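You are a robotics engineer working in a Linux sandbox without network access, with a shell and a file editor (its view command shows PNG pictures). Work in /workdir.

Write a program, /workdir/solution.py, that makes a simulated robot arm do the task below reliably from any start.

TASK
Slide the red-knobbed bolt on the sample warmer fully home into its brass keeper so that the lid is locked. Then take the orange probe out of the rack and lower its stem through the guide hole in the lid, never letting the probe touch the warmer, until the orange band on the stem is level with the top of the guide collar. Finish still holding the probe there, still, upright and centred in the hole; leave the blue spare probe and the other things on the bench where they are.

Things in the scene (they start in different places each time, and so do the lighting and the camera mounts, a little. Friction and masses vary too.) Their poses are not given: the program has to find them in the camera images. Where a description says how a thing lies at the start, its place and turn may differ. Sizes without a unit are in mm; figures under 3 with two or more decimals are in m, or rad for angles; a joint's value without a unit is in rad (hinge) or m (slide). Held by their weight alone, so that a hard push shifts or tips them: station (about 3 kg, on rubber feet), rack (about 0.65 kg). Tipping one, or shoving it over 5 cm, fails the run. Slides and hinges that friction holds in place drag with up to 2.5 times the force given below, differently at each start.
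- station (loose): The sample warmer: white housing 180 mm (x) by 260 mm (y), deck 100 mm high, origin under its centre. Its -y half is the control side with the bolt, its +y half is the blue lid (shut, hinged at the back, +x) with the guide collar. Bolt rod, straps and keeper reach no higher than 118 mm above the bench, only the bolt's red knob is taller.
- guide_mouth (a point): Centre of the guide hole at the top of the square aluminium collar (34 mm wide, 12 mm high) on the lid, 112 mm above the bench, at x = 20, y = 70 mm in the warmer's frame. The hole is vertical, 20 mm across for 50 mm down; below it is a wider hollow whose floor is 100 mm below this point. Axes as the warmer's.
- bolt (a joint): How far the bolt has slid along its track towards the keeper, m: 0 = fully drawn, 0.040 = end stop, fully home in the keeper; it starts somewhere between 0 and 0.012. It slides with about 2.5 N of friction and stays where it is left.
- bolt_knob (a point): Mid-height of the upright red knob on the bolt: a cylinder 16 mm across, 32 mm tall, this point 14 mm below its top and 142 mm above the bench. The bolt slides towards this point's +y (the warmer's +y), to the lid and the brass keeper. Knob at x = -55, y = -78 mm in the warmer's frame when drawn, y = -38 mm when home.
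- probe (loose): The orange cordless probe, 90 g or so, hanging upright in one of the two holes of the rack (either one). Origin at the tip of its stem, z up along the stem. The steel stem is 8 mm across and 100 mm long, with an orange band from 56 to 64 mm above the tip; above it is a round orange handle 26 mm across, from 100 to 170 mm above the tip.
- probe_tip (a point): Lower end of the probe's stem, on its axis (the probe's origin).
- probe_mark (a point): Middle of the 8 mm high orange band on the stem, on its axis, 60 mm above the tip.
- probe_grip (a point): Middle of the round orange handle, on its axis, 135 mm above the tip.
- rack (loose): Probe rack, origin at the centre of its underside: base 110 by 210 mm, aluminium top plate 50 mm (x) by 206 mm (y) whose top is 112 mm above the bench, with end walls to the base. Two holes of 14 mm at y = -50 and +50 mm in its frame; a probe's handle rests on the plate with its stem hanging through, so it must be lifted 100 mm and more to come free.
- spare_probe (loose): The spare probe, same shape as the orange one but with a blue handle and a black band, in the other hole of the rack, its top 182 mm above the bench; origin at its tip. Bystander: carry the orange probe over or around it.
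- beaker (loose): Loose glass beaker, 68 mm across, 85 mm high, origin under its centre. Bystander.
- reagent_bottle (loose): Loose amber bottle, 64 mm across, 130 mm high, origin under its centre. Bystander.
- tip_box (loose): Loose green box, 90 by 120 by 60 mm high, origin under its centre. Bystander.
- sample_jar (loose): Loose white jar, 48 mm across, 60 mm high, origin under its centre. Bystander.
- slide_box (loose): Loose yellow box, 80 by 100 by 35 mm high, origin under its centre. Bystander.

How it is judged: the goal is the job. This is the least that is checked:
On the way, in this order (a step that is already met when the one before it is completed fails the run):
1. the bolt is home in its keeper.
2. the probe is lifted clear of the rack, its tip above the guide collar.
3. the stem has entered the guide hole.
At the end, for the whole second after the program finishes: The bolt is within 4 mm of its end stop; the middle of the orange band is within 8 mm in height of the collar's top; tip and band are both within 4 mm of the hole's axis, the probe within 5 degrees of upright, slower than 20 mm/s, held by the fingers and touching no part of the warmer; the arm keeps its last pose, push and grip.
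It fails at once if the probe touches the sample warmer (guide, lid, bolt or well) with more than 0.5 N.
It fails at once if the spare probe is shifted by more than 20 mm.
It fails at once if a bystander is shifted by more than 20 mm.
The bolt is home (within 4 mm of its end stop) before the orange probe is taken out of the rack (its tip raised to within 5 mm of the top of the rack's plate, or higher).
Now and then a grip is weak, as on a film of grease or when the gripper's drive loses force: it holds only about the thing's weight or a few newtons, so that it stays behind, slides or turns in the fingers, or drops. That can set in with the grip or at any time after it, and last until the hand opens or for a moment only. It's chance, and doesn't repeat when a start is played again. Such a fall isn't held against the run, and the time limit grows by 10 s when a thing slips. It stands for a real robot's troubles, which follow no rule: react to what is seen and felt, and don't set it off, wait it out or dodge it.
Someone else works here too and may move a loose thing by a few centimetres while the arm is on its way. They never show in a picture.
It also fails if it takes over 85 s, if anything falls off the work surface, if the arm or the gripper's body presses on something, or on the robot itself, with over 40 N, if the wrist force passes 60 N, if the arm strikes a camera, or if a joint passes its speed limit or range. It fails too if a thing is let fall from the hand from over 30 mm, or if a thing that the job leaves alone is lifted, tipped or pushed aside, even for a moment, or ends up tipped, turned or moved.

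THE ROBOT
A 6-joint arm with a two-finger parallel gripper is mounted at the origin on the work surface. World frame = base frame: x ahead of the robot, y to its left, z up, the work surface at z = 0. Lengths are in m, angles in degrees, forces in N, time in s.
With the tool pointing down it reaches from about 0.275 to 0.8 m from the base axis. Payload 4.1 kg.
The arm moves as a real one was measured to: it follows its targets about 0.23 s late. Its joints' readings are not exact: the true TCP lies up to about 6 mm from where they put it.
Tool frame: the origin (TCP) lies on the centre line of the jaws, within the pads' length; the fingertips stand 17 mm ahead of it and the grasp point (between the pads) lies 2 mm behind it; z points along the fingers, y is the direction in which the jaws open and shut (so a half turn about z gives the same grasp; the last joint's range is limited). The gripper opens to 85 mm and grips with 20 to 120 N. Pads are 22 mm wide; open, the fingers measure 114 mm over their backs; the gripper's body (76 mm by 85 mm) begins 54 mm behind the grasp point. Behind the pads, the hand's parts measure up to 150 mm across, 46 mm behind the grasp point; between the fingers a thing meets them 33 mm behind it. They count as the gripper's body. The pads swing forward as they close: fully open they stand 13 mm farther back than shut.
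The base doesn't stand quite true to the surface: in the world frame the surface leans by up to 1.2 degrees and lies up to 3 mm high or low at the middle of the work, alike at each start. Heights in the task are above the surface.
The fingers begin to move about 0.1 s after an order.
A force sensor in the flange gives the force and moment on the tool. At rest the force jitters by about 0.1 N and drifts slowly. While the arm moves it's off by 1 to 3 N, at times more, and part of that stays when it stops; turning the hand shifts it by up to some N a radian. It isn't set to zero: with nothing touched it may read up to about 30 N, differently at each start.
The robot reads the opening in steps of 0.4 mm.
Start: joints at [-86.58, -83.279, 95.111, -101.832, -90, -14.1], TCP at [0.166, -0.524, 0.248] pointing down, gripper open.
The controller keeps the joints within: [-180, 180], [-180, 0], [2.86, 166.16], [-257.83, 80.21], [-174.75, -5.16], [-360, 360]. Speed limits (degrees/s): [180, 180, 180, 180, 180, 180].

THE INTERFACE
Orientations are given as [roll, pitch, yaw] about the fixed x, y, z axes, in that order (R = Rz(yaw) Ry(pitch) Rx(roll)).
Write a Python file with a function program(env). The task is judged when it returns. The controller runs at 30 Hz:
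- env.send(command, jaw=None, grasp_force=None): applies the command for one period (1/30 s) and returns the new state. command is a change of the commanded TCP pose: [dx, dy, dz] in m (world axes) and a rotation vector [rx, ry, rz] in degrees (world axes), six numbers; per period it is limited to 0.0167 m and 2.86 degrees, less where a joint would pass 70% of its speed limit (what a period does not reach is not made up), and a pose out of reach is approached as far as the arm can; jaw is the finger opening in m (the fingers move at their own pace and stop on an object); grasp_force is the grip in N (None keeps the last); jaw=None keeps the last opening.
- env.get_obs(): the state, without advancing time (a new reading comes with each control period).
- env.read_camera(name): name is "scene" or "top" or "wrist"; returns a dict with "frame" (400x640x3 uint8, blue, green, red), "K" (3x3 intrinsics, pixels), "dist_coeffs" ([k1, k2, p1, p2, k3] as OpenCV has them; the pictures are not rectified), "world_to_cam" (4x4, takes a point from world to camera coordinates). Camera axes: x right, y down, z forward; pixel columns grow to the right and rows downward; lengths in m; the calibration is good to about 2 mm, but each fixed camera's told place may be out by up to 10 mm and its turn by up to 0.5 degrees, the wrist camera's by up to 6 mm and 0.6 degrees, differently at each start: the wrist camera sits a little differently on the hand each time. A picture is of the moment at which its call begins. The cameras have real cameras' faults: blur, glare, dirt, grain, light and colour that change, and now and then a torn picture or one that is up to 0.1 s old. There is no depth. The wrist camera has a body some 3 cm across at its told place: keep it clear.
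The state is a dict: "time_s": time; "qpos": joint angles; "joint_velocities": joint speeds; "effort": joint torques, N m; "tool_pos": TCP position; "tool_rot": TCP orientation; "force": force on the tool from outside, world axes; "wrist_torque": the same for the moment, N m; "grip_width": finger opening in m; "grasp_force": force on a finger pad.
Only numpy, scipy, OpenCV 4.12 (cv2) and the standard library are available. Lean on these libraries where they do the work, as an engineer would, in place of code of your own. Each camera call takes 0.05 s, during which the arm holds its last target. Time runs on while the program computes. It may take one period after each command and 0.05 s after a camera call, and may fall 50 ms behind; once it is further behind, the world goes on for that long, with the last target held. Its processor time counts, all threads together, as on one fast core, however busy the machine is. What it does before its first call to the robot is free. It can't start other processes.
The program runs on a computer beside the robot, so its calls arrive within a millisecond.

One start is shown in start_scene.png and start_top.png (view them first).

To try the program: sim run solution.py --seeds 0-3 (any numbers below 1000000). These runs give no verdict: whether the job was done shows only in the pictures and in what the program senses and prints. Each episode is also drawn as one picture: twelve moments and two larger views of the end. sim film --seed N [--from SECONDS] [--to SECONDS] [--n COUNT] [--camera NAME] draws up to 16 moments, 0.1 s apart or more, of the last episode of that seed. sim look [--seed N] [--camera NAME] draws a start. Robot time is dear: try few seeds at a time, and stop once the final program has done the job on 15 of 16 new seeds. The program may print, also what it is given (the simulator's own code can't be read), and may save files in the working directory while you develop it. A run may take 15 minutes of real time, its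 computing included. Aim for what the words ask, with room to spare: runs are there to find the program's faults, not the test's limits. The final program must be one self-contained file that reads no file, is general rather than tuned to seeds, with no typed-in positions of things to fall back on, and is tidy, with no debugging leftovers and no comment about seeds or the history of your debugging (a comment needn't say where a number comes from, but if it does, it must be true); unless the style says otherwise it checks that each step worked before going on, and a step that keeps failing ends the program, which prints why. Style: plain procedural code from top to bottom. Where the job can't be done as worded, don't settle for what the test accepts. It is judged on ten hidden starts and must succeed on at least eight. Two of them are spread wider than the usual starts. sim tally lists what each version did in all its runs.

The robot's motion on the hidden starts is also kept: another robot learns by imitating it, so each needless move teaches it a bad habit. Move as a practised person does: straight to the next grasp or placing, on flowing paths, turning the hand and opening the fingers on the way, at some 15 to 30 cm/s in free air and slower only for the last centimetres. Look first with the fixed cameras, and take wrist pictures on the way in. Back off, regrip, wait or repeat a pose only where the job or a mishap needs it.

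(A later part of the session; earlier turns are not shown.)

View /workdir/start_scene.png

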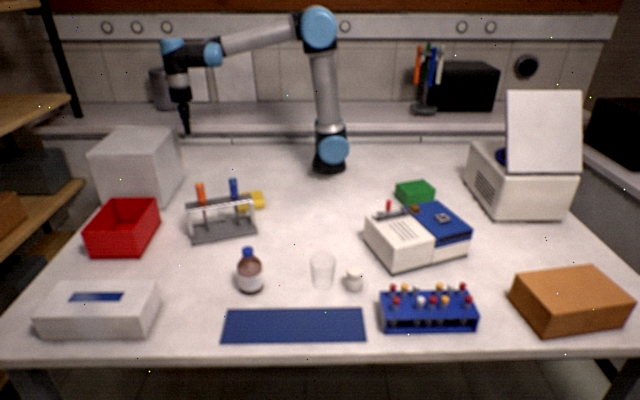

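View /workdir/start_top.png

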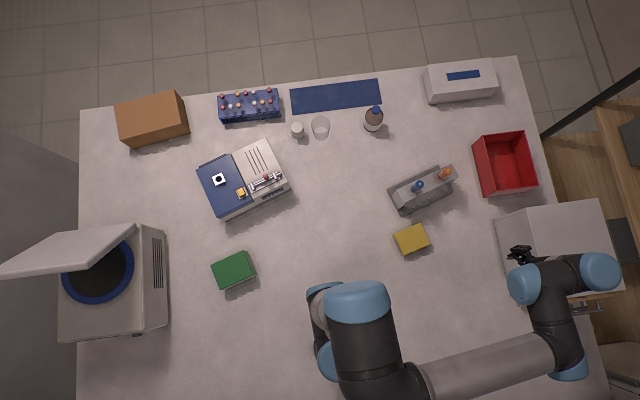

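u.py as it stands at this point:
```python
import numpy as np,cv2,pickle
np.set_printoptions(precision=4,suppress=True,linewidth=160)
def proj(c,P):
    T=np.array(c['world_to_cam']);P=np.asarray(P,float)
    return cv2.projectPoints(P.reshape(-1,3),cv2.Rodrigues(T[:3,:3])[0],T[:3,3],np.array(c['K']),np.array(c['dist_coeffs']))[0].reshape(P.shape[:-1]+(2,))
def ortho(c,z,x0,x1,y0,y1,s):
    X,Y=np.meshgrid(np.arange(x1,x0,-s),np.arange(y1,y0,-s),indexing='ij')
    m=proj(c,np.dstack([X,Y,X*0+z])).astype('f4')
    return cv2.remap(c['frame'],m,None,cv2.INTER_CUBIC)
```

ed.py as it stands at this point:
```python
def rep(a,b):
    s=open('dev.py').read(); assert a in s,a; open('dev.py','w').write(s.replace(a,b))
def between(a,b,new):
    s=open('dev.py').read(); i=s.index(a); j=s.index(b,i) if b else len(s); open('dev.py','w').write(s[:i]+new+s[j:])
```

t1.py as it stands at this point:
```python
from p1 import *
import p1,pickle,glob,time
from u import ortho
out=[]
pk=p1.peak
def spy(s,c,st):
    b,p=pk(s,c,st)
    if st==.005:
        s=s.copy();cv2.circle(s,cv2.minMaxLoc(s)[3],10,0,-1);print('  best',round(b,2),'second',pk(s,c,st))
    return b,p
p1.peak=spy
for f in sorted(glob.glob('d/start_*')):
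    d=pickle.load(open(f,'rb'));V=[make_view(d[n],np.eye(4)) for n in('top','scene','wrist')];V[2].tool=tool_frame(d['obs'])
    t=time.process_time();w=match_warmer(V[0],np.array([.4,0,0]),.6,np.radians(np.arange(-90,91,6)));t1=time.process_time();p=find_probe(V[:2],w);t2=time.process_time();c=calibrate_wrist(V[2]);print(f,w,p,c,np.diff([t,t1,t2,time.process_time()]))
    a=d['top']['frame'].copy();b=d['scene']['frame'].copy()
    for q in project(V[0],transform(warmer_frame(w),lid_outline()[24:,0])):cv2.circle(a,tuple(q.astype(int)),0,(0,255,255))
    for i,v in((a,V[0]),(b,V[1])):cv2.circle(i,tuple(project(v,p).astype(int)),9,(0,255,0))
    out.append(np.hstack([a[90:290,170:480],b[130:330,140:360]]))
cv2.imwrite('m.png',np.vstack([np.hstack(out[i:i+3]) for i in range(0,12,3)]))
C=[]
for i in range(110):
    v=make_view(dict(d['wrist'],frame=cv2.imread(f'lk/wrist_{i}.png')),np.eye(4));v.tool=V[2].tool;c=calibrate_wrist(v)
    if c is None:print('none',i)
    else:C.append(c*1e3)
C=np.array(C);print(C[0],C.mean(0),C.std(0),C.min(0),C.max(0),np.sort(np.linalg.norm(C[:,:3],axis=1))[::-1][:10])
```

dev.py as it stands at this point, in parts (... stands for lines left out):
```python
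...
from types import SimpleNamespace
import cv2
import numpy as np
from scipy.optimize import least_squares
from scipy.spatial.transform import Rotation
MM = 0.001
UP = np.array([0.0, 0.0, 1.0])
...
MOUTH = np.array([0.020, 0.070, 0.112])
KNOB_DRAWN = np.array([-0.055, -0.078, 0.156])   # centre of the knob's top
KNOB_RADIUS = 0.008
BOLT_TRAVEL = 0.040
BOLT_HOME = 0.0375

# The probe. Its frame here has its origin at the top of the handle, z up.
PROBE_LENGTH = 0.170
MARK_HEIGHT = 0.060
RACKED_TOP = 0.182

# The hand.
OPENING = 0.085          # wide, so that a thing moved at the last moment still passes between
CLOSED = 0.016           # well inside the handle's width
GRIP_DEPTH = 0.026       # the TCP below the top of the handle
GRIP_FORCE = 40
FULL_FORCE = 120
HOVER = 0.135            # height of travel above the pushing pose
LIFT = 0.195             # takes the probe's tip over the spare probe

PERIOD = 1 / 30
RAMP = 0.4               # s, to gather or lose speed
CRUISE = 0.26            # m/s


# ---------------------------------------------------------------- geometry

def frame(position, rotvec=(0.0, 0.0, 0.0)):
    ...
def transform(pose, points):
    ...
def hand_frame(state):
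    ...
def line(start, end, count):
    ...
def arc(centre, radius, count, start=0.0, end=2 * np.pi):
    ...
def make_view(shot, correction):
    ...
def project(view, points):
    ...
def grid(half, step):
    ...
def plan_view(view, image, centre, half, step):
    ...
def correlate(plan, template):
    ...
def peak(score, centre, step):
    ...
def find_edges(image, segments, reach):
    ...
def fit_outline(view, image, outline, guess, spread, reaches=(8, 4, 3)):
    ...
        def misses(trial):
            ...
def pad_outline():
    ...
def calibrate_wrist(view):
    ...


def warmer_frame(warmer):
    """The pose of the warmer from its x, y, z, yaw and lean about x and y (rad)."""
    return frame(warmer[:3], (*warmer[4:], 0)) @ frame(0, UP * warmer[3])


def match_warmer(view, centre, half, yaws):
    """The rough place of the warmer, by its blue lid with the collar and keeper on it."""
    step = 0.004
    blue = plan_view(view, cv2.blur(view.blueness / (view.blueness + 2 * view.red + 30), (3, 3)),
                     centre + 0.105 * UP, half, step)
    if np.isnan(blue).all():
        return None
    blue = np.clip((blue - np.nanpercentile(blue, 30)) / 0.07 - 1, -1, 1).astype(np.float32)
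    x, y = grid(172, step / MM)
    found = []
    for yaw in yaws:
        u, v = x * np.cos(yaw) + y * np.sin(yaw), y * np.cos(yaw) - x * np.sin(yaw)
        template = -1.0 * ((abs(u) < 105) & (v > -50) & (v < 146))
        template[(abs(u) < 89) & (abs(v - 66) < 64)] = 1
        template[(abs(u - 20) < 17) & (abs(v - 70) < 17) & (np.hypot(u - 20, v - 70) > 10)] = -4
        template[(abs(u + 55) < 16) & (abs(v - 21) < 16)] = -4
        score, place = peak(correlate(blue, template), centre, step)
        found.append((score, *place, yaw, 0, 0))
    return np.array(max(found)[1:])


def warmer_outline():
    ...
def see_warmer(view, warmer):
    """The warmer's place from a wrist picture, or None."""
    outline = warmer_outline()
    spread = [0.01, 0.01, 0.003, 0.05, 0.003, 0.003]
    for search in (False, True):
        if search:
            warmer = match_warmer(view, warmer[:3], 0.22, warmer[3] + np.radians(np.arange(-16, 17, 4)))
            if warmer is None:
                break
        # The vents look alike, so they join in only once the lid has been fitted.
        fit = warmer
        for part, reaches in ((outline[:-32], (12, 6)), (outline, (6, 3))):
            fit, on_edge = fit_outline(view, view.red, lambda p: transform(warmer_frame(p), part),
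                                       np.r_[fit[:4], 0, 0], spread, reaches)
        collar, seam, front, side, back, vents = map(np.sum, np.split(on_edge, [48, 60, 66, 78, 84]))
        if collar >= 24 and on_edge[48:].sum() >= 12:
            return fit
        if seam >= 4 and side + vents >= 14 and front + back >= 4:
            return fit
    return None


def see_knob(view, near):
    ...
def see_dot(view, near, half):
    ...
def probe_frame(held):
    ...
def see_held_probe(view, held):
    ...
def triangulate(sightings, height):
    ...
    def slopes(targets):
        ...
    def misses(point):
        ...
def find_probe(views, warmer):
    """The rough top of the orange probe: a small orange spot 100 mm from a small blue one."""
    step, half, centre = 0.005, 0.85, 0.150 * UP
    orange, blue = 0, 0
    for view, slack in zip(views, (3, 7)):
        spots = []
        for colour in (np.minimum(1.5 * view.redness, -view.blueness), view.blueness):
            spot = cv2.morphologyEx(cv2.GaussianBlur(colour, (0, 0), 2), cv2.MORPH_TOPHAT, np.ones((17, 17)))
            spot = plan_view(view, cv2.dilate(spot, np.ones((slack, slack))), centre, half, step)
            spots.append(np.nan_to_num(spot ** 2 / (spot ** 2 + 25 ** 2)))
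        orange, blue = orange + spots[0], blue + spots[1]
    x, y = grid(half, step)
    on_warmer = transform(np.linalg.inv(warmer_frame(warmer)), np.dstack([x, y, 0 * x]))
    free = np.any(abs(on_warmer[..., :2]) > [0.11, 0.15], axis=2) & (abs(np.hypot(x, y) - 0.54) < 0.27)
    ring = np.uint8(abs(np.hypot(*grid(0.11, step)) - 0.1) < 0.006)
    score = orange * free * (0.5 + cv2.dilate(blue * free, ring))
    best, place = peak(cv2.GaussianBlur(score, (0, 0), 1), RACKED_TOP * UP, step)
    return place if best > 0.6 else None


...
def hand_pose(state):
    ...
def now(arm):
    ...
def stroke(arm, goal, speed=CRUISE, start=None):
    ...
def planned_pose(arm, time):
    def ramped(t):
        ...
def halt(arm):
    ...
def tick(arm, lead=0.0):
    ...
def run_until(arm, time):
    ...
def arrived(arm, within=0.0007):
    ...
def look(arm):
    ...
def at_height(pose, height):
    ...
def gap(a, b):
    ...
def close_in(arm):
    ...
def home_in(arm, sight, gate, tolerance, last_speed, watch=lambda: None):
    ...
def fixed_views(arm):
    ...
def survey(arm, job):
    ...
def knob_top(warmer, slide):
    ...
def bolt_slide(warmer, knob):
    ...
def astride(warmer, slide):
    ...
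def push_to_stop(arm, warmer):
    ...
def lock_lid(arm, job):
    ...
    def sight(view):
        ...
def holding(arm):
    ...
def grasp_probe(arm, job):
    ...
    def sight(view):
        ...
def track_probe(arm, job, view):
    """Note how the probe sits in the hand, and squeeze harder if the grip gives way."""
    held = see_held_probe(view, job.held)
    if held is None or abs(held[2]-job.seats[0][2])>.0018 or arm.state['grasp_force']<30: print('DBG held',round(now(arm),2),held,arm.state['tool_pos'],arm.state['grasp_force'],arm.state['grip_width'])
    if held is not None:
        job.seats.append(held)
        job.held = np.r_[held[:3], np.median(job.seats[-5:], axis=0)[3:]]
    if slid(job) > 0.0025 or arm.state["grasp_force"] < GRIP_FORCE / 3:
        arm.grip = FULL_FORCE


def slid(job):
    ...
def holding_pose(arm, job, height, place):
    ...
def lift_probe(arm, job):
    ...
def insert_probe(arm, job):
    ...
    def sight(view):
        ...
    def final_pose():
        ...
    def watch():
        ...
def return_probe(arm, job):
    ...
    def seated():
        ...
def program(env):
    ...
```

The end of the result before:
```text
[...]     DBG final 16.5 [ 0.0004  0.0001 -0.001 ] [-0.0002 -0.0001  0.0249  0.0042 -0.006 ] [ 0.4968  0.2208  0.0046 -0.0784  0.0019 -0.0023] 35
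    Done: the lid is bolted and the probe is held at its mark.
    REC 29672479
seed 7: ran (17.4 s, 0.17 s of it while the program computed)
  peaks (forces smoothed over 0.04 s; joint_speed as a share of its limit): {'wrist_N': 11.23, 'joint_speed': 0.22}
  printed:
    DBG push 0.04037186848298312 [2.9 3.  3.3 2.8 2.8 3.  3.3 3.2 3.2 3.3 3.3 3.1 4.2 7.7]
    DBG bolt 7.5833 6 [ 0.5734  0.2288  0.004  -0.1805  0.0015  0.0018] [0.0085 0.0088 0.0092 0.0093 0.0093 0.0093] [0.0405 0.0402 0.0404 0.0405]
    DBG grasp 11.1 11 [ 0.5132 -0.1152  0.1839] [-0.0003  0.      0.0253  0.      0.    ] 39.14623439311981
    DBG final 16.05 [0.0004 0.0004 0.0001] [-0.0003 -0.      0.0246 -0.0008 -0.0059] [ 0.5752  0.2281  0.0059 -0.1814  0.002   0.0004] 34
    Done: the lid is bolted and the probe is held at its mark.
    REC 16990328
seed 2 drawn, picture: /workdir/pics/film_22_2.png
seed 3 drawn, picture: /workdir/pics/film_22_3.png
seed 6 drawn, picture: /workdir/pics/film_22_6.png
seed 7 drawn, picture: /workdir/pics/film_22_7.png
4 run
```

```bash
cd /workdir; sed -i "s/\['grasp_force'\]<30/['grasp_force']<20/" dev.py; cat dev.py rec.py > t.py; sim run t.py --seeds 9,11,13,22,26,35,36,39 | cut -c1-230
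```

```text
seed 9: ran (17.38 s, 0.2 s of it while the program computed)
  peaks (forces smoothed over 0.04 s; joint_speed as a share of its limit): {'wrist_N': 8.83, 'joint_speed': 0.19}; upsets: ['station was moved 22 mm at 4.4 s']
  printed:
    DBG push 0.040658410107091536 [4.1 3.7 4.1 4.2 3.6 4.  3.9 4.1 3.8 3.8 3.8 3.8 3.6 7.6]
    DBG bolt 8.45 6 [ 0.5847  0.0796  0.0039  0.2072  0.0005 -0.002 ] [0.0085 0.009  0.0089 0.0089 0.0089 0.0087] [0.0415 0.0413 0.0413 0.0415]
    DBG grasp 11.5 11 [ 0.4598 -0.1548  0.1868] [0.0002 0.     0.0266 0.     0.    ] 39.2194265127182
    DBG final 16.0 [-0.      0.0003  0.    ] [ 0.0002  0.0004  0.026  -0.0047 -0.0054] [ 0.5882  0.0802  0.0052  0.2025  0.0005 -0.0093] 31
    Done: the lid is bolted and the probe is held at its mark.
    REC 30653220
seed 11: ran (17.47 s, 0.17 s of it while the program computed)
  peaks (forces smoothed over 0.04 s; joint_speed as a share of its limit): {'wrist_N': 14.11, 'joint_speed': 0.25}
  printed:
    DBG push 0.040848168822377406 [ 6.   6.3  6.6  6.4  6.3  6.4  6.8  6.3  6.4  6.6  6.5  7.   6.8 10.7]
    DBG bolt 7.85 7 [ 0.5191  0.2207  0.0017 -0.3194  0.0009  0.0007] [0.0059 0.0061 0.0061 0.006  0.0061 0.0059 0.0061] [0.0404 0.0401 0.0403 0.0407]
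    DBG grasp 11.4667 11 [ 0.5777 -0.1229  0.1845] [-0.0004  0.      0.025   0.      0.    ] 39.29476261138916
    DBG final 16.1167 [ 0.0003  0.0006 -0.0006] [-0.0004 -0.0001  0.0245 -0.0042 -0.0061] [ 0.5207  0.2198  0.0043 -0.3236  0.0008 -0.0005] 32
    Done: the lid is bolted and the probe is held at its mark.
    REC 47017946
seed 13: ran (17.71 s, 0.24 s of it while the program computed)
  peaks (forces smoothed over 0.04 s; joint_speed as a share of its limit): {'wrist_N': 13.66, 'joint_speed': 0.24}; upsets: ['station was moved 32 mm at 3.6 s']
  printed:
    DBG push 0.04133949561529661 [4.1 3.9 3.3 3.9 3.8 4.1 4.  3.5 3.4 3.4 3.7 3.3 6.8 9.2]
    DBG bolt 7.9 7 [ 0.508   0.2008  0.0036 -0.1559  0.0024 -0.0023] [0.0002 0.0015 0.002  0.0021 0.002  0.002  0.002 ] [0.0414 0.0409 0.0411 0.0416]
    DBG grasp 11.4833 11 [ 0.5175 -0.1544  0.1866] [-0.0001  0.      0.0259  0.      0.    ] 39.19557273387909
    DBG final 16.2833 [-0.0003  0.0005 -0.0004] [-0.0001  0.      0.0254 -0.0041 -0.0058] [ 0.5104  0.2001  0.0046 -0.1555  0.0007 -0.0064] 33
    Done: the lid is bolted and the probe is held at its mark.
    REC 17614376
seed 22: ran (16.42 s, 0.17 s of it while the program computed)
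  peaks (forces smoothed over 0.04 s; joint_speed as a share of its limit): {'wrist_N': 10.35, 'joint_speed': 0.2}
  printed:
    DBG push 0.04075590268126887 [ 4.9  5.2  5.1  5.   4.9  5.3  5.4  5.7  5.5  5.6  5.3  5.   8.5 11.1]
    DBG bolt 7.4083 7 [0.574  0.1331 0.0027 0.1168 0.0007 0.0006] [0.0003 0.0012 0.0013 0.0013 0.0011 0.0011 0.0011] [0.0408 0.0404 0.0406 0.0409]
    DBG grasp 10.5583 11 [ 0.5178 -0.1241  0.1867] [0.0001 0.     0.0263 0.     0.    ] 39.21843945980072
    DBG final 15.0583 [ 0.0001  0.0003 -0.0001] [ 0.0001  0.0001  0.0255 -0.0029 -0.0063] [ 0.5779  0.1333  0.005   0.1174 -0.0001 -0.0055] 31
    Done: the lid is bolted and the probe is held at its mark.
    REC 24942696
seed 26: ran (17.97 s, 0.2 s of it while the program computed)
  peaks (forces smoothed over 0.04 s; joint_speed as a share of its limit): {'wrist_N': 10.29, 'joint_speed': 0.2}
  printed:
    DBG push 0.040196098149878054 [3.9 4.  4.1 3.8 4.  3.8 3.9 3.9 4.1 3.7 3.7 4.  7.1 9.4]
    DBG bolt 7.6083 7 [0.62   0.1884 0.0053 0.1605 0.0013 0.0009] [0.0095 0.0096 0.0097 0.0096 0.0096 0.0098 0.0099] [0.0405 0.0403 0.0404 0.0407]
    DBG grasp 11.4583 11 [ 0.6321 -0.2538  0.1862] [-0.0001  0.      0.0258  0.      0.    ] 39.23314869403839
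    DBG final 16.5583 [ 0.0004  0.     -0.0005] [-0.0001 -0.      0.0251  0.0055 -0.0064] [ 0.6216  0.1893  0.0065  0.1563  0.0055 -0.0012] 35
    Done: the lid is bolted and the probe is held at its mark.
    REC 33530006
seed 35: ran (18.13 s, 0.25 s of it while the program computed)
  peaks (forces smoothed over 0.04 s; joint_speed as a share of its limit): {'wrist_N': 8.62, 'joint_speed': 0.2}; upsets: ['station was moved 22 mm at 3.2 s']
  printed:
    DBG push 0.04151433021264769 [4.8 4.5 4.8 4.7 4.6 4.7 5.1 5.  4.8 4.7 4.4 7.5 7.8 8.3]
    DBG bolt 7.4917 7 [0.5798 0.1544 0.0026 0.3159 0.0008 0.0001] [0.0067 0.0069 0.0071 0.0071 0.007  0.0071 0.007 ] [0.0415 0.0414 0.0416 0.042 ]
    DBG grasp 11.5083 11 [ 0.4889 -0.3376  0.1829] [0.0001 0.     0.0268 0.     0.    ] 39.21779751777649
    DBG final 16.7583 [-0.      0.0002 -0.    ] [ 0.0001 -0.0004  0.026   0.0031 -0.0071] [ 0.5804  0.156   0.0043  0.3128 -0.0001 -0.0047] 36
    Done: the lid is bolted and the probe is held at its mark.
    REC 35649006
seed 36: ran (17.95 s, 0.15 s of it while the program computed)
  peaks (forces smoothed over 0.04 s; joint_speed as a share of its limit): {'wrist_N': 11.81, 'joint_speed': 0.23}
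  printed:
    DBG push 0.04038546170780165 [4.7 4.8 4.6 4.5 4.9 4.8 4.9 4.8 4.6 5.  5.3 5.2 6.3 9.3]
    DBG bolt 7.6 6 [ 0.5191  0.2148  0.0039 -0.0595  0.0007  0.0004] [0.0053 0.0053 0.0054 0.0054 0.0055 0.0055] [0.0408 0.0404 0.0404 0.0407]
    DBG grasp 11.3333 10 [ 0.6235 -0.1957  0.1887] [0.0001 0.     0.0264 0.     0.    ] 39.22624468803406
    DBG final 16.5833 [-0.0002  0.0001  0.0004] [ 0.0001  0.0002  0.0257 -0.0021 -0.0041] [ 0.5224  0.2155  0.0047 -0.0592  0.0071 -0.0095] 36
    Done: the lid is bolted and the probe is held at its mark.
    REC 49273651
seed 39: ran (17.42 s, 0.28 s of it while the program computed)
  peaks (forces smoothed over 0.04 s; joint_speed as a share of its limit): {'wrist_N': 10.48, 'joint_speed': 0.2}
  printed:
    DBG push 0.040487911629992185 [ 5.8  6.1  5.9  6.4  6.2  5.8  6.   6.3  5.8  6.1  6.   5.8  8.7 10.9]
    DBG bolt 7.4417 5 [ 0.6106  0.1313  0.0037 -0.1287  0.0019  0.0008] [0.0104 0.0111 0.011  0.0112 0.0111] [0.0408 0.0405 0.0406 0.0412]
    DBG grasp 11.0917 11 [ 0.4199 -0.2239  0.1828] [0.     0.     0.0263 0.     0.    ] 39.123085141181946
    DBG final 16.0417 [0.0002 0.     0.0004] [ 0.     -0.0004  0.0257  0.0037 -0.0066] [ 0.6127  0.1321  0.0057 -0.1304  0.0099 -0.0103] 34
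    Done: the lid is bolted and the probe is held at its mark.
    REC 72206737
seed 9 drawn, picture: /workdir/pics/film_30_9.png
seed 11 drawn, picture: /workdir/pics/film_30_11.png
seed 13 drawn, picture: /workdir/pics/film_30_13.png
seed 22 drawn, picture: /workdir/pics/film_30_22.png
seed 26 drawn, picture: /workdir/pics/film_30_26.png
seed 35 drawn, picture: /workdir/pics/film_30_35.png
seed 36 drawn, picture: /workdir/pics/film_30_36.png
seed 39 drawn, picture: /workdir/pics/film_30_39.png
8 run
```

```bash
cd /workdir; cat > chk.py <<'E'
import sys
from u import *
rows=[]
for tag in sys.argv[1:]:
    st,im=pickle.load(open(f'd/r{tag}.pkl','rb'));im+=pickle.load(open(f'd/x{tag}.pkl','rb'))
    z=im[-1]['obs']['tool_pos'][2];e=min(im[-14:],key=lambda i:abs(i['obs']['tool_pos'][2]-z-.06))
    rows.append(np.hstack([cv2.resize(im[-16]['frame'][:,160:560],(300,300))]+[cv2.resize(i['frame'][105:245,280:397],(250,300),interpolation=2) for i in(e,im[-1])]))
cv2.imwrite('m.png',np.vstack([np.hstack(rows[i:i+2]) for i in range(0,len(rows),2)]))
P=np.array([s['tool_pos'] for s in st]);t=np.array([s['time_s'] for s in st]);v=np.linalg.norm(np.diff(P,axis=0),axis=1)/np.diff(t)
g=np.full((420,1500,3),255,'u1')
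for y in(.1,.2,.3):cv2.line(g,(0,int(400-y*1e3)),(1500,int(400-y*1e3)),(200,200,200))
for x in range(18):cv2.line(g,(x*85,0),(x*85,400),(220,220,220))
for y,c in((v,(0,0,255)),(P[1:,2],(255,0,0))):cv2.polylines(g,[np.c_[t[1:]*85,400-y*1e3].astype('i4')],0,c)
cv2.imwrite('m2.png',g)
E
python3 chk.py 30653220 47017946 17614376 24942696 33530006 35649006 49273651 72206737
```

View /workdir/m.png

View /workdir/m2.png

```bash
cd /workdir; sed -n '/^# -* motion/,$p' dev.py
```

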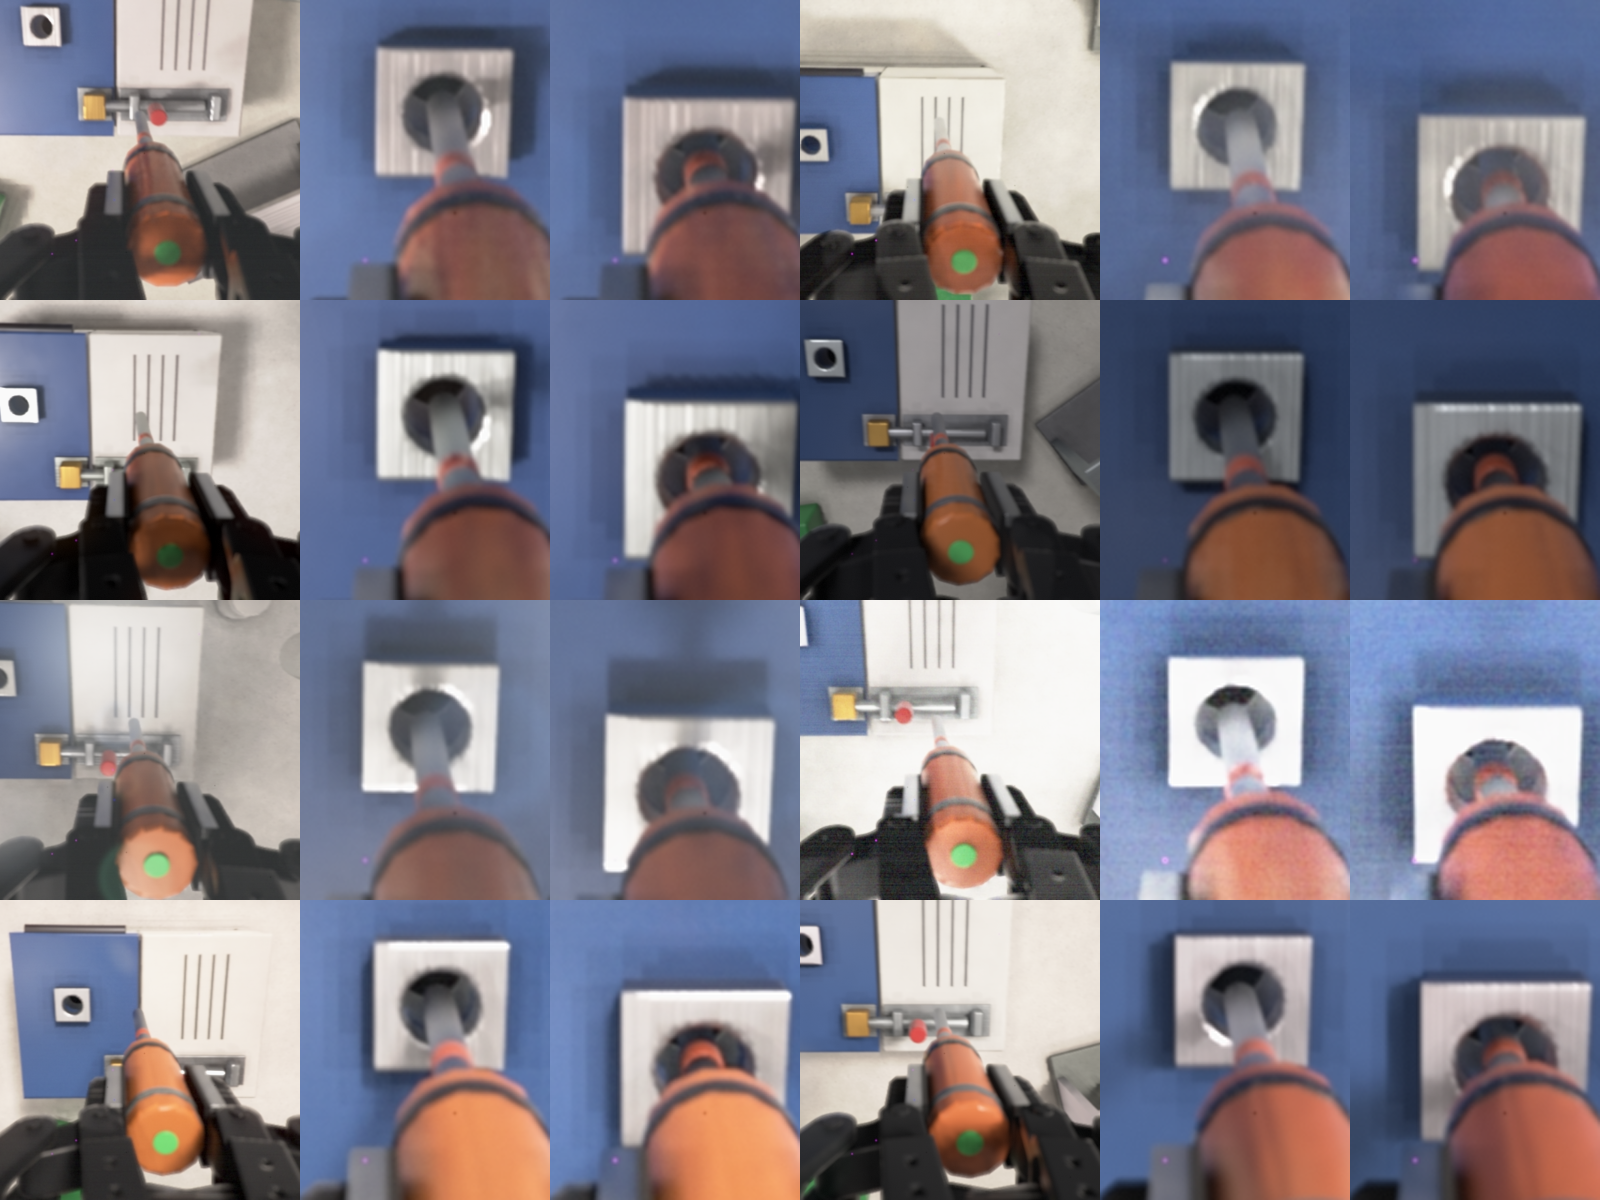

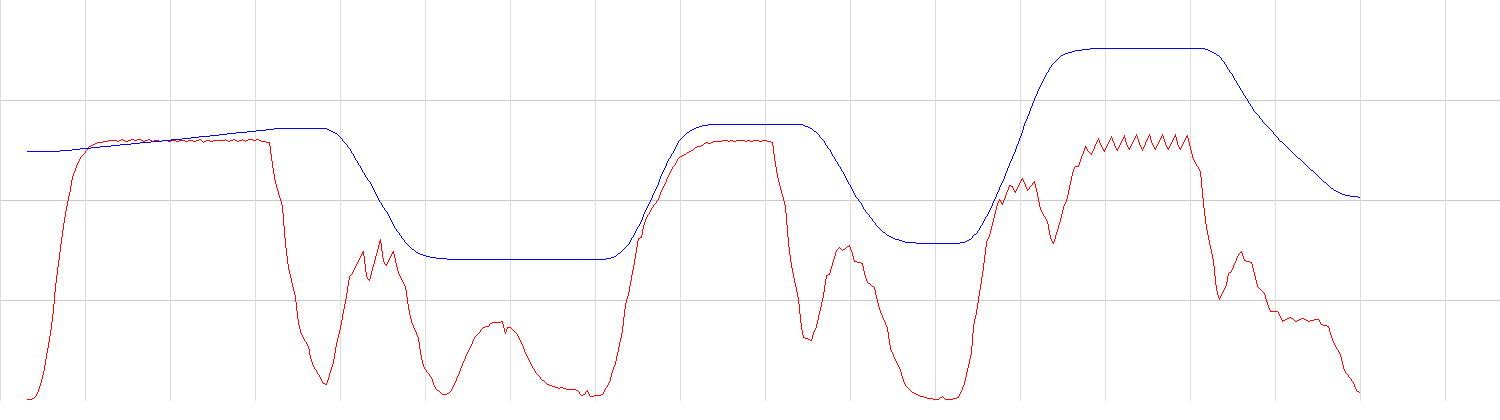

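```text
# ------------------------------------------------------------------ motion
# A hand pose is x, y, z and yaw (rad), with the fingers pointing down.

def hand_pose(state):
    return np.r_[state["tool_pos"], np.radians(state["tool_rot"][2])]


def now(arm):
    return arm.state["time_s"]


def stroke(arm, goal, speed=CRUISE, start=None):
    """Add a smooth stroke to goal; returns the time at which a next one blends in."""
    start = now(arm) if start is None else max(start, now(arm))
    change = goal - arm.goal
    duration = max(np.linalg.norm(change[:3]) / speed, abs(change[3]) / 0.7, 0.02)
    arm.strokes.append((start, duration, change))
    arm.goal = np.array(goal, float)
    return start + duration


def planned_pose(arm, time):
    def ramped(t):
        u = min(max(t / RAMP, 0), 1)
        return RAMP * (u ** 3 - u ** 4 / 2) + max(t - RAMP, 0)

    pose = arm.goal.copy()
    for start, duration, change in arm.strokes:
        pose -= change * (1 - (ramped(time - start) - ramped(time - start - duration)) / duration)
    return pose


def halt(arm):
    arm.strokes, arm.goal = [], arm.sent.copy()


def tick(arm, lead=0.0):
    """Send one period of the planned path, within what the controller passes on in full."""
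    time = arm.env.get_obs()["time_s"] + PERIOD + lead
    step = planned_pose(arm, time) - arm.sent
    length, turn = np.linalg.norm(step[:3]), abs(step[3])
    wrist = turn + length / np.hypot(*arm.sent[:2])
    elbow = length / (0.4 * np.sin(np.radians(arm.state["qpos"][2]) / 2))
    step /= max(1, length / 0.0165, turn / 0.049, wrist / 0.071, elbow / 0.071)
    arm.state = arm.env.send([*step[:3], 0, 0, np.degrees(step[3])], jaw=arm.jaw, grasp_force=arm.grip)
    arm.sent = arm.sent + step
    arm.strokes = [s for s in arm.strokes if time < s[0] + s[1] + RAMP]


def run_until(arm, time):
    while now(arm) < time:
        tick(arm)


def arrived(arm, within=0.0007):
    return not arm.strokes and np.linalg.norm(arm.state["tool_pos"] - arm.goal[:3]) < within


def look(arm):
    """Move on for three periods, then take a wrist picture."""
    tick(arm)
    tick(arm)
    before = arm.state
    tick(arm, lead=0.025)
    view = make_view(arm.env.read_camera("wrist"), arm.correction)
    view.hand = hand_frame(arm.state)
    view.speed = np.linalg.norm(arm.state["tool_pos"] - before["tool_pos"]) / PERIOD
    arm.state = arm.env.get_obs()
    return view


def at_height(pose, height):
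    return np.r_[pose[:2], height, pose[3]]


def gap(a, b):
    """The level distance between two poses."""
    return np.hypot(*(a[:2] - b[:2]))


def close_in(arm):
    """Travel on until the goal is in the wrist camera's view."""
    while gap(arm.state["tool_pos"], arm.goal) > 0.11:
        tick(arm)


def home_in(arm, sight, gate, tolerance, last_speed, watch=lambda: None):
    """Come down on the hand pose that sight(picture) gives, steering on the way.

    The last stretch, from the height gate above that pose, is entered only when
    lined up within tolerance. Returns what went wrong (watch may report it too), or None.
    """
    goals, stage, blend = [], "hover", 0.0
    deadline = now(arm) + 8
    rest_force = arm.state["force"][2]
    while now(arm) < deadline:
        goal = sight(look(arm))
        trouble = watch()
        if stage == "hover":
            rest_force = arm.state["force"][2]
        elif arm.state["force"][2] - rest_force > 10:
            trouble = "the hand met something on the way down"
        if trouble:
            halt(arm)
            return trouble

        if goal is not None:
            goals.append(goal)
            agreed = len(goals) > 1 and gap(goal, goals[-2]) < tolerance
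            goal = np.median(goals[-3:], axis=0)
            if stage == "last" and gap(goal, arm.sent) > 3 * tolerance:
                stage = "gate"
            height = {"hover": arm.goal[2], "gate": goal[2] + gate, "last": goal[2]}[stage]
            aim = np.r_[goal[:2], height, arm.goal[3] if stage == "last" else goal[3]]
            if gap(aim, arm.goal) > 0.0004 or abs(height - arm.goal[2]) > (0.001 if stage == "last" else 0.004):
                stroke(arm, aim, 0.12)
            if stage == "hover" and len(goals) > 1 and gap(goal, arm.sent) < 0.05:
                stage, blend = "gate", stroke(arm, at_height(arm.goal, goal[2] + gate), 0.17)
            elif stage == "gate" and agreed and gap(goal, arm.sent) < tolerance and now(arm) > blend - 0.15:
                stage, blend = "last", stroke(arm, at_height(arm.goal, goal[2]), last_speed, blend)
        if stage == "last" and np.linalg.norm(arm.state["tool_pos"] - arm.goal[:3]) < 0.007:
            return None
    halt(arm)
    return "the target was not seen well enough"


# ----------------------------------------------------------------- the job
# Each step returns what went wrong, or None.

def fixed_views(arm):
    return [make_view(arm.env.read_camera(name), np.eye(4)) for name in ("top", "scene")]


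def survey(arm, job):
    """Find the warmer and the probe roughly, and calibrate the wrist camera."""
    views = fixed_views(arm)
    job.warmer = match_warmer(views[0], np.array([0.4, 0, 0]), 0.6, np.radians(np.arange(-72, 73, 6)))
    job.top = find_probe(views, job.warmer)
    wrist = make_view(arm.env.read_camera("wrist"), np.eye(4))
    wrist.hand = hand_frame(arm.state)
    arm.correction = calibrate_wrist(wrist)
    arm.state = arm.env.get_obs()
    if job.top is None:
        return "the orange probe is not to be seen"
    if arm.correction is None:
        return "the wrist camera does not show the fingertips"
    return None


def knob_top(warmer, slide):
    return transform(warmer_frame(warmer), KNOB_DRAWN + (0, slide, 0))


def bolt_slide(warmer, knob):
    return (knob - knob_top(warmer, 0)) @ warmer_frame(warmer)[:3, 1]


def astride(warmer, slide):
    """The pose of the open hand centred on the knob, its fingertips clear of the straps."""
    return np.r_[knob_top(warmer, slide) - 0.019 * UP, warmer[3]]


def push_to_stop(arm, warmer):
    """Push the knob until the force jumps; returns the slide at which it did, or None."""
    lead = OPENING / 2 - KNOB_RADIUS
    rest_force, forces = arm.state["force"], []
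    blend = stroke(arm, astride(warmer, lead + BOLT_TRAVEL - 0.005), 0.08)
    end = stroke(arm, astride(warmer, lead + BOLT_TRAVEL + 0.008), 0.010, blend) + 2 * RAMP
    while now(arm) < end:
        tick(arm)
        slide = bolt_slide(warmer, arm.state["tool_pos"]) - lead
        forces.append((rest_force - arm.state["force"]) @ warmer_frame(warmer)[:3, 1])
        if forces[-1] > 14 or (slide > BOLT_HOME and forces[-1] > np.median(forces[-12:]) + 3.5):
            print('DBG push',slide,np.round(forces[-14:],1))
            return slide
    return None


def lock_lid(arm, job):
    """Slide the bolt home with the inside of one finger, and check it while rising."""
    def sight(view):
        # Low down too little of the lid shows, and the knob alone tells if the warmer is moved.
        warmer = see_warmer(view, job.warmer) if view.hand[2, 3] > 0.21 else None
        if warmer is not None:
            fits.append(warmer)
            job.warmer = np.r_[warmer[:2], np.median(fits[-3:], axis=0)[2:]]
        knob = see_knob(view, knob_top(job.warmer, job.slide))
        if knob is None:
            return None if warmer is None else astride(job.warmer, job.slide)
        if warmer is not None:
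            slides.append(bolt_slide(warmer, knob))
            job.slide = np.median(slides[-5:])
        job.warmer[:2] += (knob - knob_top(job.warmer, job.slide))[:2]
        if not fits:
            stroke(arm, at_height(astride(job.warmer, job.slide), arm.goal[2]), 0.12)
        return astride(job.warmer, job.slide) if fits else None

    fits, slides = [], []
    stroke(arm, astride(job.warmer, job.slide) + (0, 0, HOVER, 0))
    close_in(arm)
    trouble = home_in(arm, sight, 0.035, 0.004, 0.11)
    if trouble:
        run_until(arm, stroke(arm, at_height(arm.goal, astride(job.warmer, 0)[2] + HOVER)) + RAMP)
        return trouble

    stop = push_to_stop(arm, job.warmer)
    # The command runs ahead of the hand: take that lead back at once.
    arm.strokes, arm.goal = [], hand_pose(arm.state)
    stroke(arm, arm.goal - np.r_[0.006 * warmer_frame(job.warmer)[:3, 1], 0])
    stroke(arm, arm.goal + (0, 0, HOVER, 0), 0.2, now(arm) + 0.1)
    knobs = [see_knob(look(arm), knob_top(job.warmer, BOLT_TRAVEL)) for _ in range(4)]
    seen = [bolt_slide(job.warmer, knob) for knob in knobs if knob is not None]
    print('DBG bolt',now(arm),len(fits),job.warmer,np.array(slides),np.array(seen))
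    job.slide = np.median(seen or [stop or job.slide])
    if stop is None:
        return "the bolt's end stop was not felt"
    return None if job.slide > BOLT_HOME else "the bolt stopped short of home"


def holding(arm):
    return 0.0215 < arm.state["grip_width"] < 0.030


def grasp_probe(arm, job):
    """Close the fingers on the handle of the racked probe."""
    def sight(view):
        dot = see_dot(view, job.top, 0.09)
        if dot is None:
            return None
        if gap(dot, job.top) > 0.004:
            sightings.clear()
        sightings.append((view.eye, dot, 0.001 + 0.02 * view.speed))
        job.top = triangulate(sightings, sightings[0][1][2])
        return np.r_[job.top - GRIP_DEPTH * UP, arm.goal[3]]

    sightings = []
    arm.jaw, arm.grip = OPENING, GRIP_FORCE
    stroke(arm, np.r_[job.top[:2], arm.goal[2:]])
    close_in(arm)
    trouble = home_in(arm, sight, 0.040, 0.003, 0.11)
    if trouble:
        return trouble

    arm.jaw = CLOSED
    deadline = now(arm) + 1
    while now(arm) < deadline and not (holding(arm) and arm.state["grasp_force"] > GRIP_FORCE / 2):
        tick(arm)
    x, _, height = transform(np.linalg.inv(hand_frame(arm.state)), job.top)
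    job.held = np.array([x, 0, height, 0, 0])
    job.seats = [job.held]
    print('DBG grasp',now(arm),len(sightings),job.top,job.held,arm.state['grasp_force'])
    return None if holding(arm) else "the fingers missed the handle"


def track_probe(arm, job, view):
    """Note how the probe sits in the hand, and squeeze harder if the grip gives way."""
    held = see_held_probe(view, job.held)
    if held is None or abs(held[2]-job.seats[0][2])>.0018 or arm.state['grasp_force']<20: print('DBG held',round(now(arm),2),held,arm.state['tool_pos'],arm.state['grasp_force'],arm.state['grip_width'])
    if held is not None:
        job.seats.append(held)
        job.held = np.r_[held[:3], np.median(job.seats[-5:], axis=0)[3:]]
    if slid(job) > 0.0025 or arm.state["grasp_force"] < GRIP_FORCE / 3:
        arm.grip = FULL_FORCE


def slid(job):
    return job.seats[0][2] - job.held[2]


def holding_pose(arm, job, height, place):
    """The hand pose that puts the point of the probe's axis at height above its tip on place."""
    point = transform(probe_frame(job.held), (height - PROBE_LENGTH) * UP)
    return np.r_[place - transform(frame(0, arm.goal[3] * UP), point), arm.goal[3]]


def lift_probe(arm, job):
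    """Draw the probe straight up out of the rack."""
    blend = stroke(arm, arm.goal + (0, 0, LIFT, 0), 0.22)
    while now(arm) < blend - 0.05:
        track_probe(arm, job, look(arm))
        if slid(job) > 0.005 or arm.state["grasp_force"] < GRIP_FORCE / 3:
            halt(arm)
            return "the grip gave way during the lift"
    return None


def insert_probe(arm, job):
    """Carry the probe to the guide hole and lower it until the band is level with the collar."""
    def sight(view):
        track_probe(arm, job, view)
        if gap(arm.state["tool_pos"], arm.goal) > 0.14:
            return None
        warmer = see_warmer(view, job.warmer)
        if warmer is None:
            return None
        job.warmer = warmer
        return final_pose()

    def final_pose():
        # Centring the middle of the sunken stem shares any lean between tip and band.
        mouth = transform(warmer_frame(job.warmer), MOUTH)
        return holding_pose(arm, job, MARK_HEIGHT / 2, mouth - MARK_HEIGHT / 2 * UP)

    def watch():
        if not holding(arm):
            return "the probe dropped out of the fingers"
        creep = -np.diff([seat[2] for seat in job.seats[-5:]])
        if slid(job) > 0.025 or np.all(creep > 0.0004):
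            return "the probe is sliding out of the fingers"
        if np.hypot(*job.held[3:]) > np.radians(3):
            return "the probe turned in the fingers"
        return None

    stroke(arm, at_height(final_pose(), arm.goal[2]))
    trouble = home_in(arm, sight, MARK_HEIGHT + 0.020, 0.0015, 0.08, watch)
    deadline = now(arm) + 3
    while not trouble:
        sight(look(arm))
        miss = final_pose()[:3] - arm.state["tool_pos"]
        trouble = watch()
        if not trouble and arrived(arm):
            print('DBG final',now(arm),miss,job.held,job.warmer,len(job.seats))
            if np.hypot(*miss[:2]) < 0.0015 and abs(miss[2]) < 0.003:
                return None
            stroke(arm, arm.goal + np.r_[np.clip(miss, -0.004, 0.004) * (0.4, 0.4, 1), 0], 0.03)
        if now(arm) > deadline:
            trouble = "the probe did not settle in the middle of the hole"
    return trouble


def return_probe(arm, job):
    """Hang the probe back in the rack, which stands it upright for a fresh grip."""
    def seated():
        return holding_pose(arm, job, 0, job.top - (PROBE_LENGTH - 0.004) * UP)

    if gap(arm.goal, job.top) > 0.01:
        blend = stroke(arm, at_height(arm.goal, seated()[2] + LIFT), 0.2)
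        blend = stroke(arm, at_height(seated(), arm.goal[2]), start=blend)
        while now(arm) < blend + 0.1 and holding(arm):
            track_probe(arm, job, look(arm))
    rest_force = arm.state["force"][2]
    while holding(arm) and arm.state["tool_pos"][2] > seated()[2] + 0.005:
        # Short strokes keep pace with a probe that is still sliding.
        stroke(arm, at_height(arm.goal, max(seated()[2], arm.goal[2] - 0.022)), 0.15)
        track_probe(arm, job, look(arm))
        if arm.state["force"][2] - rest_force > 10:
            halt(arm)
            break
    if holding(arm) and arm.state["tool_pos"][2] > seated()[2] + 0.015:
        return "the probe does not go back into the rack"
    return None


def program(env):
    np.set_printoptions(precision=4,suppress=True,linewidth=170) #DBG
    state = env.get_obs()
    arm = SimpleNamespace(env=env, state=state, sent=hand_pose(state), goal=hand_pose(state),
                          strokes=[], jaw=OPENING, grip=GRIP_FORCE, correction=None)
    job = SimpleNamespace(warmer=None, slide=0.006, top=None, held=None, seats=[])

    for step in (survey, lock_lid):
        for _ in range(3):
            trouble = step(arm, job)
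            if not trouble:
                break
            print(f"Trouble: {trouble}.")
        else:
            print(f"Giving up: {trouble}.")
            return

    for _ in range(4):
        trouble = grasp_probe(arm, job) or lift_probe(arm, job) or insert_probe(arm, job)
        if not trouble:
            print("Done: the lid is bolted and the probe is held at its mark.")
            return
        print(f"Trouble: {trouble}.")
        if holding(arm):
            trouble = return_probe(arm, job)
            if trouble:
                break
        arm.strokes, arm.goal = [], at_height(arm.sent, max(arm.sent[2], arm.state["tool_pos"][2]))
        arm.jaw = OPENING
        run_until(arm, now(arm) + 0.3)
        run_until(arm, stroke(arm, at_height(arm.goal, max(arm.goal[2], job.top[2] + 0.015))))
    print(f"Giving up: {trouble}.")
```

```bash
cd /workdir; python3 - <<'E'
from ed import *
between("def match_warmer","    x, y = grid(172",'''def match_warmer(views, centre, half, yaws):
    """The rough place of the warmer, by its blue lid with the collar and keeper on it."""
    step, blue = 0.004, 0
    for view in views:
        tint = cv2.blur(view.blueness / (view.blueness + 2 * view.red + 30), (3, 3))
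        plan = plan_view(view, tint, centre + 0.105 * UP, half, step)
        if np.isnan(plan).all():
            return None
        blue = blue + np.nan_to_num(np.clip((plan - np.nanpercentile(plan, 30)) / 0.07 - 1, -1, 1))
''')
rep("match_warmer(view, warmer[:3], 0.22, warmer[3] + np.radians(np.arange(-16, 17, 4)))","match_warmer([view], warmer[:3], 0.22, warmer[3] + np.radians(range(-16, 17, 4)))")
rep("match_warmer(views[0], np.array([0.4, 0, 0]), 0.6, np.radians(np.arange(-72, 73, 6)))","match_warmer(views, np.array([REACH / 2, 0, 0]), 0.6, np.radians(range(-72, 73, 6)))")
rep("(abs(np.hypot(x, y) - 0.54) < 0.27)","(np.hypot(x, y) < REACH)\n    free &= np.hypot(x, y) > 0.27")
rep("PERIOD = 1 / 30\n","REACH = 0.81\nPERIOD = 1 / 30\n")
rep('''def planned_pose(arm, time):
''','''def ceiling(pose):
    """The greatest height of the hand at this distance from the base, with the elbow still bent."""
    out = np.sqrt(max(pose[0] ** 2 + pose[1] ** 2 - 0.133 ** 2, 0)) - 0.100
    return np.sqrt(max(0.805 ** 2 - out ** 2, 0.38 ** 2)) - 0.093


def planned_pose(arm, time):
''')
rep('''/ duration)
    return pose
''','''/ duration)
    return at_height(pose, min(pose[2], ceiling(pose)))
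''')
rep('''        if stage == "last" and np.linalg.norm(arm.state["tool_pos"] - arm.goal[:3]) < 0.007:
''','''        there = np.linalg.norm(arm.state["tool_pos"] - arm.goal[:3]) < 0.008
        if stage == "last" and there and gap(goals[-1], arm.goal) < 2 * tolerance:
''')
rep('''        warmer = see_warmer(view, job.warmer) if view.hand[2, 3] > 0.21 else None
''','''        high = view.hand[2, 3] > 0.21
        warmer = see_warmer(view, job.warmer) if high or not fits else None
''')
rep('''        if not fits:
            stroke(arm, at_height(astride(job.warmer, job.slide), arm.goal[2]), 0.12)
        return astride(job.warmer, job.slide) if fits else None''','''        return astride(job.warmer, job.slide) if high or fits else None''')
rep("blend - 0.05","blend - 0.15")
rep("np.all(creep > 0.0004)","np.sum(creep > 0.0004) == 4")
rep('''def arrived(arm, within=0.0007):''','def arrived(arm):');rep("< within\n","< 0.0007\n")
rep('''def grasp_probe''','''def grip_weak(arm):
    return arm.state["grasp_force"] < GRIP_FORCE / 4


def grasp_probe''')
rep('arm.state["grasp_force"] < GRIP_FORCE / 3','grip_weak(arm)')
rep('''    return None if holding(arm) else "the fingers missed the handle"''','''    if not holding(arm):
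        return "the fingers missed the handle"
    return "the grip is weak" if grip_weak(arm) else None''')
rep('''0.003, 0.11)
    if trouble:
''','''0.003, 0.11)
    if trouble:
        run_until(arm, stroke(arm, at_height(arm.goal, RACKED_TOP + HOVER)) + RAMP)
        found = None if sightings else find_probe(fixed_views(arm), job.warmer)
        job.top = job.top if found is None else found
''')
rep("    arm.jaw, arm.grip = OPENING, GRIP_FORCE\n","")
between("def return_probe","def program",'''def return_probe(arm, job):
    """Hang the probe back in the rack, which stands it upright for a fresh grip."""
    def seated():
        # Keeps the part of the stem that is level with the plate in the middle of the hole.
        height = job.top[2] - job.held[2] + 0.003
        sunk = np.clip(STEM_LENGTH + height - arm.goal[2], 0, STEM_LENGTH)
        return at_height(holding_pose(arm, job, sunk, job.top), height)

    if gap(arm.goal, job.top) > 0.003:
        blend = stroke(arm, at_height(arm.goal, seated()[2] + LIFT), 0.2)
        blend = stroke(arm, at_height(seated(), arm.goal[2]), start=blend)
        while now(arm) < blend and holding(arm):
            track_probe(arm, job, look(arm))
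    rest_force = arm.state["force"][2]
    while holding(arm) and arm.state["tool_pos"][2] > seated()[2] + 0.005:
        # Short strokes keep pace with a probe that is still sliding.
        stroke(arm, at_height(seated(), max(seated()[2], arm.goal[2] - 0.022)), 0.15)
        track_probe(arm, job, look(arm))
        if arm.state["force"][2] - rest_force > 10:
            break
    if holding(arm) and arm.state["tool_pos"][2] > seated()[2] + 0.015:
        return "the probe does not go back into the rack"
    return None


def let_go(arm, job):
    """Leave the probe in the rack and open the hand just above it."""
    trouble = return_probe(arm, job) if holding(arm) else None
    arm.strokes, arm.goal = [], at_height(arm.sent, max(arm.sent[2], arm.state["tool_pos"][2]))
    if trouble:
        return trouble
    if gap(arm.state["tool_pos"], job.top) > 0.03:
        return "the probe fell outside the rack, and only an upright probe can be picked up"
    arm.jaw, arm.grip = OPENING, GRIP_FORCE
    run_until(arm, now(arm) + 0.3)
    run_until(arm, stroke(arm, at_height(arm.goal, max(arm.goal[2], job.top[2] + 0.015))))
    return None


''')
rep("MARK_HEIGHT = 0.060","STEM_LENGTH = 0.100\nMARK_HEIGHT = 0.060")
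between("        if holding(arm):\n            trouble = return_probe",'    print(f"Giving up: {trouble}.")','''        stuck = let_go(arm, job) if arm.jaw == CLOSED else None
        if stuck:
            print(f"Giving up: {stuck}.")
            return
''')
E
cat > t1.py <<'E'
from dev import *
import pickle,glob,u
for f in sorted(glob.glob('d/start_*')+glob.glob('d/r*')):
    d=pickle.load(open(f,'rb'));d=[d['top'],d['scene']] if 'start' in f else d[1][:2]
    V=[make_view(i,np.eye(4)) for i in d];a=(np.array([.4,0,0]),.6,np.radians(range(-72,73,6)))
    print((match_warmer(V,*a)-match_warmer(V[:1],*a))[[0,1,3]])
E
python3 t1.py | paste - - - -
cat > inj.py <<'E'

_n={'w':0,'t':0};_gw=grip_weak;_tp=track_probe
def grip_weak(arm):
    z=arm.state['tool_pos'][2]
    if _n['w']<2 and z>.168 or _n['w'] in(2,3) and z>.22:
        _n['w']+=1;return True
    return _gw(arm)
_hi=home_in
def home_in(arm,sight,gate,tol,sp,watch=None):
    if watch is None:return _hi(arm,sight,gate,tol,sp)
    def w():
        if not _n['t'] and arm.state['tool_pos'][2]<.25 and arm.goal[2]<.25:_n['t']=1;return 'FAKE sliding'
        return watch()
    return _hi(arm,sight,gate,tol,sp,w)
E
cat dev.py inj.py > t.py; sim run t.py --seeds 17,29 | cut -c1-230
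```

```text
[-0.004  0.     0.   ]	[-0.004  -0.008  -0.1047]	[0. 0. 0.]	[-0.004  0.     0.   ]
[ 0.    -0.004  0.   ]	[-0.004  0.     0.   ]	[0.    0.004 0.   ]	[0. 0. 0.]
[0. 0. 0.]	[ 0.    -0.004  0.   ]	[0. 0. 0.]	[-0.004 -0.004  0.   ]
[ 0.    -0.004  0.   ]	[0.    0.004 0.   ]	[0.    0.004 0.   ]	[-0.004  0.     0.   ]
[-0.004  -0.008  -0.1047]	[ 0.    -0.004  0.   ]	[ 0.    -0.004  0.   ]	[-0.004  0.     0.   ]
[-0.004 -0.012  0.   ]	[0. 0. 0.]	[0. 0. 0.]	[0. 0. 0.]
[ 0.    -0.004  0.   ]	[0.    0.004 0.   ]	[0.    0.004 0.   ]	[ 0.    -0.004  0.   ]
seed 17: ran (36.44 s, 0.06 s of it while the program computed)
  peaks (forces smoothed over 0.04 s; joint_speed as a share of its limit): {'wrist_N': 14.56, 'joint_speed': 0.22}
  printed:
    DBG push 0.040658930668555665 [5.1 5.2 5.2 4.7 5.1 5.2 5.4 4.9 5.2 5.4 5.2 5.2 5.1 9.4]
    DBG bolt 6.9917 1 [ 0.5426  0.1576  0.0019 -0.0989  0.0007  0.0002] [0.0073] [0.04   0.0397 0.0399 0.0402]
    DBG grasp 10.8417 11 [ 0.3763 -0.2666  0.1827] [-0.0003  0.      0.0253  0.      0.    ] 39.10116255283356
    Trouble: the grip gave way during the lift.
    DBG grasp 14.5417 9 [ 0.3764 -0.266   0.183 ] [-0.      0.      0.0258  0.      0.    ] 39.121960401535034
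    Trouble: the grip gave way during the lift.
    DBG grasp 18.9917 9 [ 0.3764 -0.2654  0.1832] [0.0003 0.     0.0267 0.     0.    ] 39.34256315231323
    Trouble: FAKE sliding.
    DBG grasp 30.1917 9 [ 0.3762 -0.2648  0.1831] [0.0002 0.     0.0266 0.     0.    ] 39.18295204639435
    DBG final 35.1417 [-0.      0.0005 -0.0005] [ 0.0002 -0.      0.0261 -0.0087 -0.0043] [ 0.5431  0.1579  0.0046 -0.1013 -0.0021 -0.0057] 34
    Done: the lid is bolted and the probe is held at its mark.
seed 29: ran (35.18 s, 0.17 s of it while the program computed)
  peaks (forces smoothed over 0.04 s; joint_speed as a share of its limit): {'wrist_N': 12.46, 'joint_speed': 0.2}
  printed:
    DBG push 0.0406748272954041 [ 5.3  5.1  5.7  5.7  5.8  6.   5.8  5.4  5.9  5.6  5.4  5.7  8.9 11.6]
    DBG bolt 7.075 5 [ 0.6046  0.0989  0.0034 -0.1581  0.0029  0.0008] [0.0043 0.0047 0.0048 0.0049 0.0047] [0.0409 0.0405 0.0409 0.041 ]
    DBG grasp 10.5917 11 [ 0.5488 -0.2398  0.1856] [0.     0.     0.0262 0.     0.    ] 39.21313405036926
    Trouble: the grip gave way during the lift.
    DBG grasp 14.325 9 [ 0.5487 -0.2397  0.1855] [0.0002 0.     0.0265 0.     0.    ] 39.21733617782593
    DBG held 14.93 None [ 0.5488 -0.24    0.2003] 39.25000190734863 0.024885
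    Trouble: the grip gave way during the lift.
    DBG held 15.53 None [ 0.5484 -0.2399  0.2617] 117.55141854286194 0.0237
    DBG grasp 18.775 9 [ 0.5487 -0.2397  0.1856] [0.0006 0.     0.0274 0.     0.    ] 39.21719491481781
    Trouble: FAKE sliding.
    DBG held 24.77 None [ 0.5724 -0.1304  0.3566] 39.25536632537842 0.024885
    DBG grasp 29.225 9 [ 0.5485 -0.2396  0.1856] [0.0004 0.     0.0267 0.     0.    ] 39.21802282333374
    DBG held 30.88 None [ 0.5751 -0.119   0.3527] 39.26150858402252 0.024885
    DBG held 32.98 None [0.6359 0.1646 0.2407] 39.24870193004608 0.024885
    DBG held 33.73 None [0.6357 0.1645 0.2003] 39.24955487251282 0.024885
    DBG final 33.875 [0.0002 0.     0.0003] [ 0.0004 -0.0001  0.0262  0.0005 -0.0037] [ 0.6061  0.0987  0.0045 -0.1554  0.0024 -0.0006] 29
    Done: the lid is bolted and the probe is held at its mark.
seed 17 drawn, picture: /workdir/pics/film_32_17.png
seed 29 drawn, picture: /workdir/pics/film_32_29.png
2 run
```

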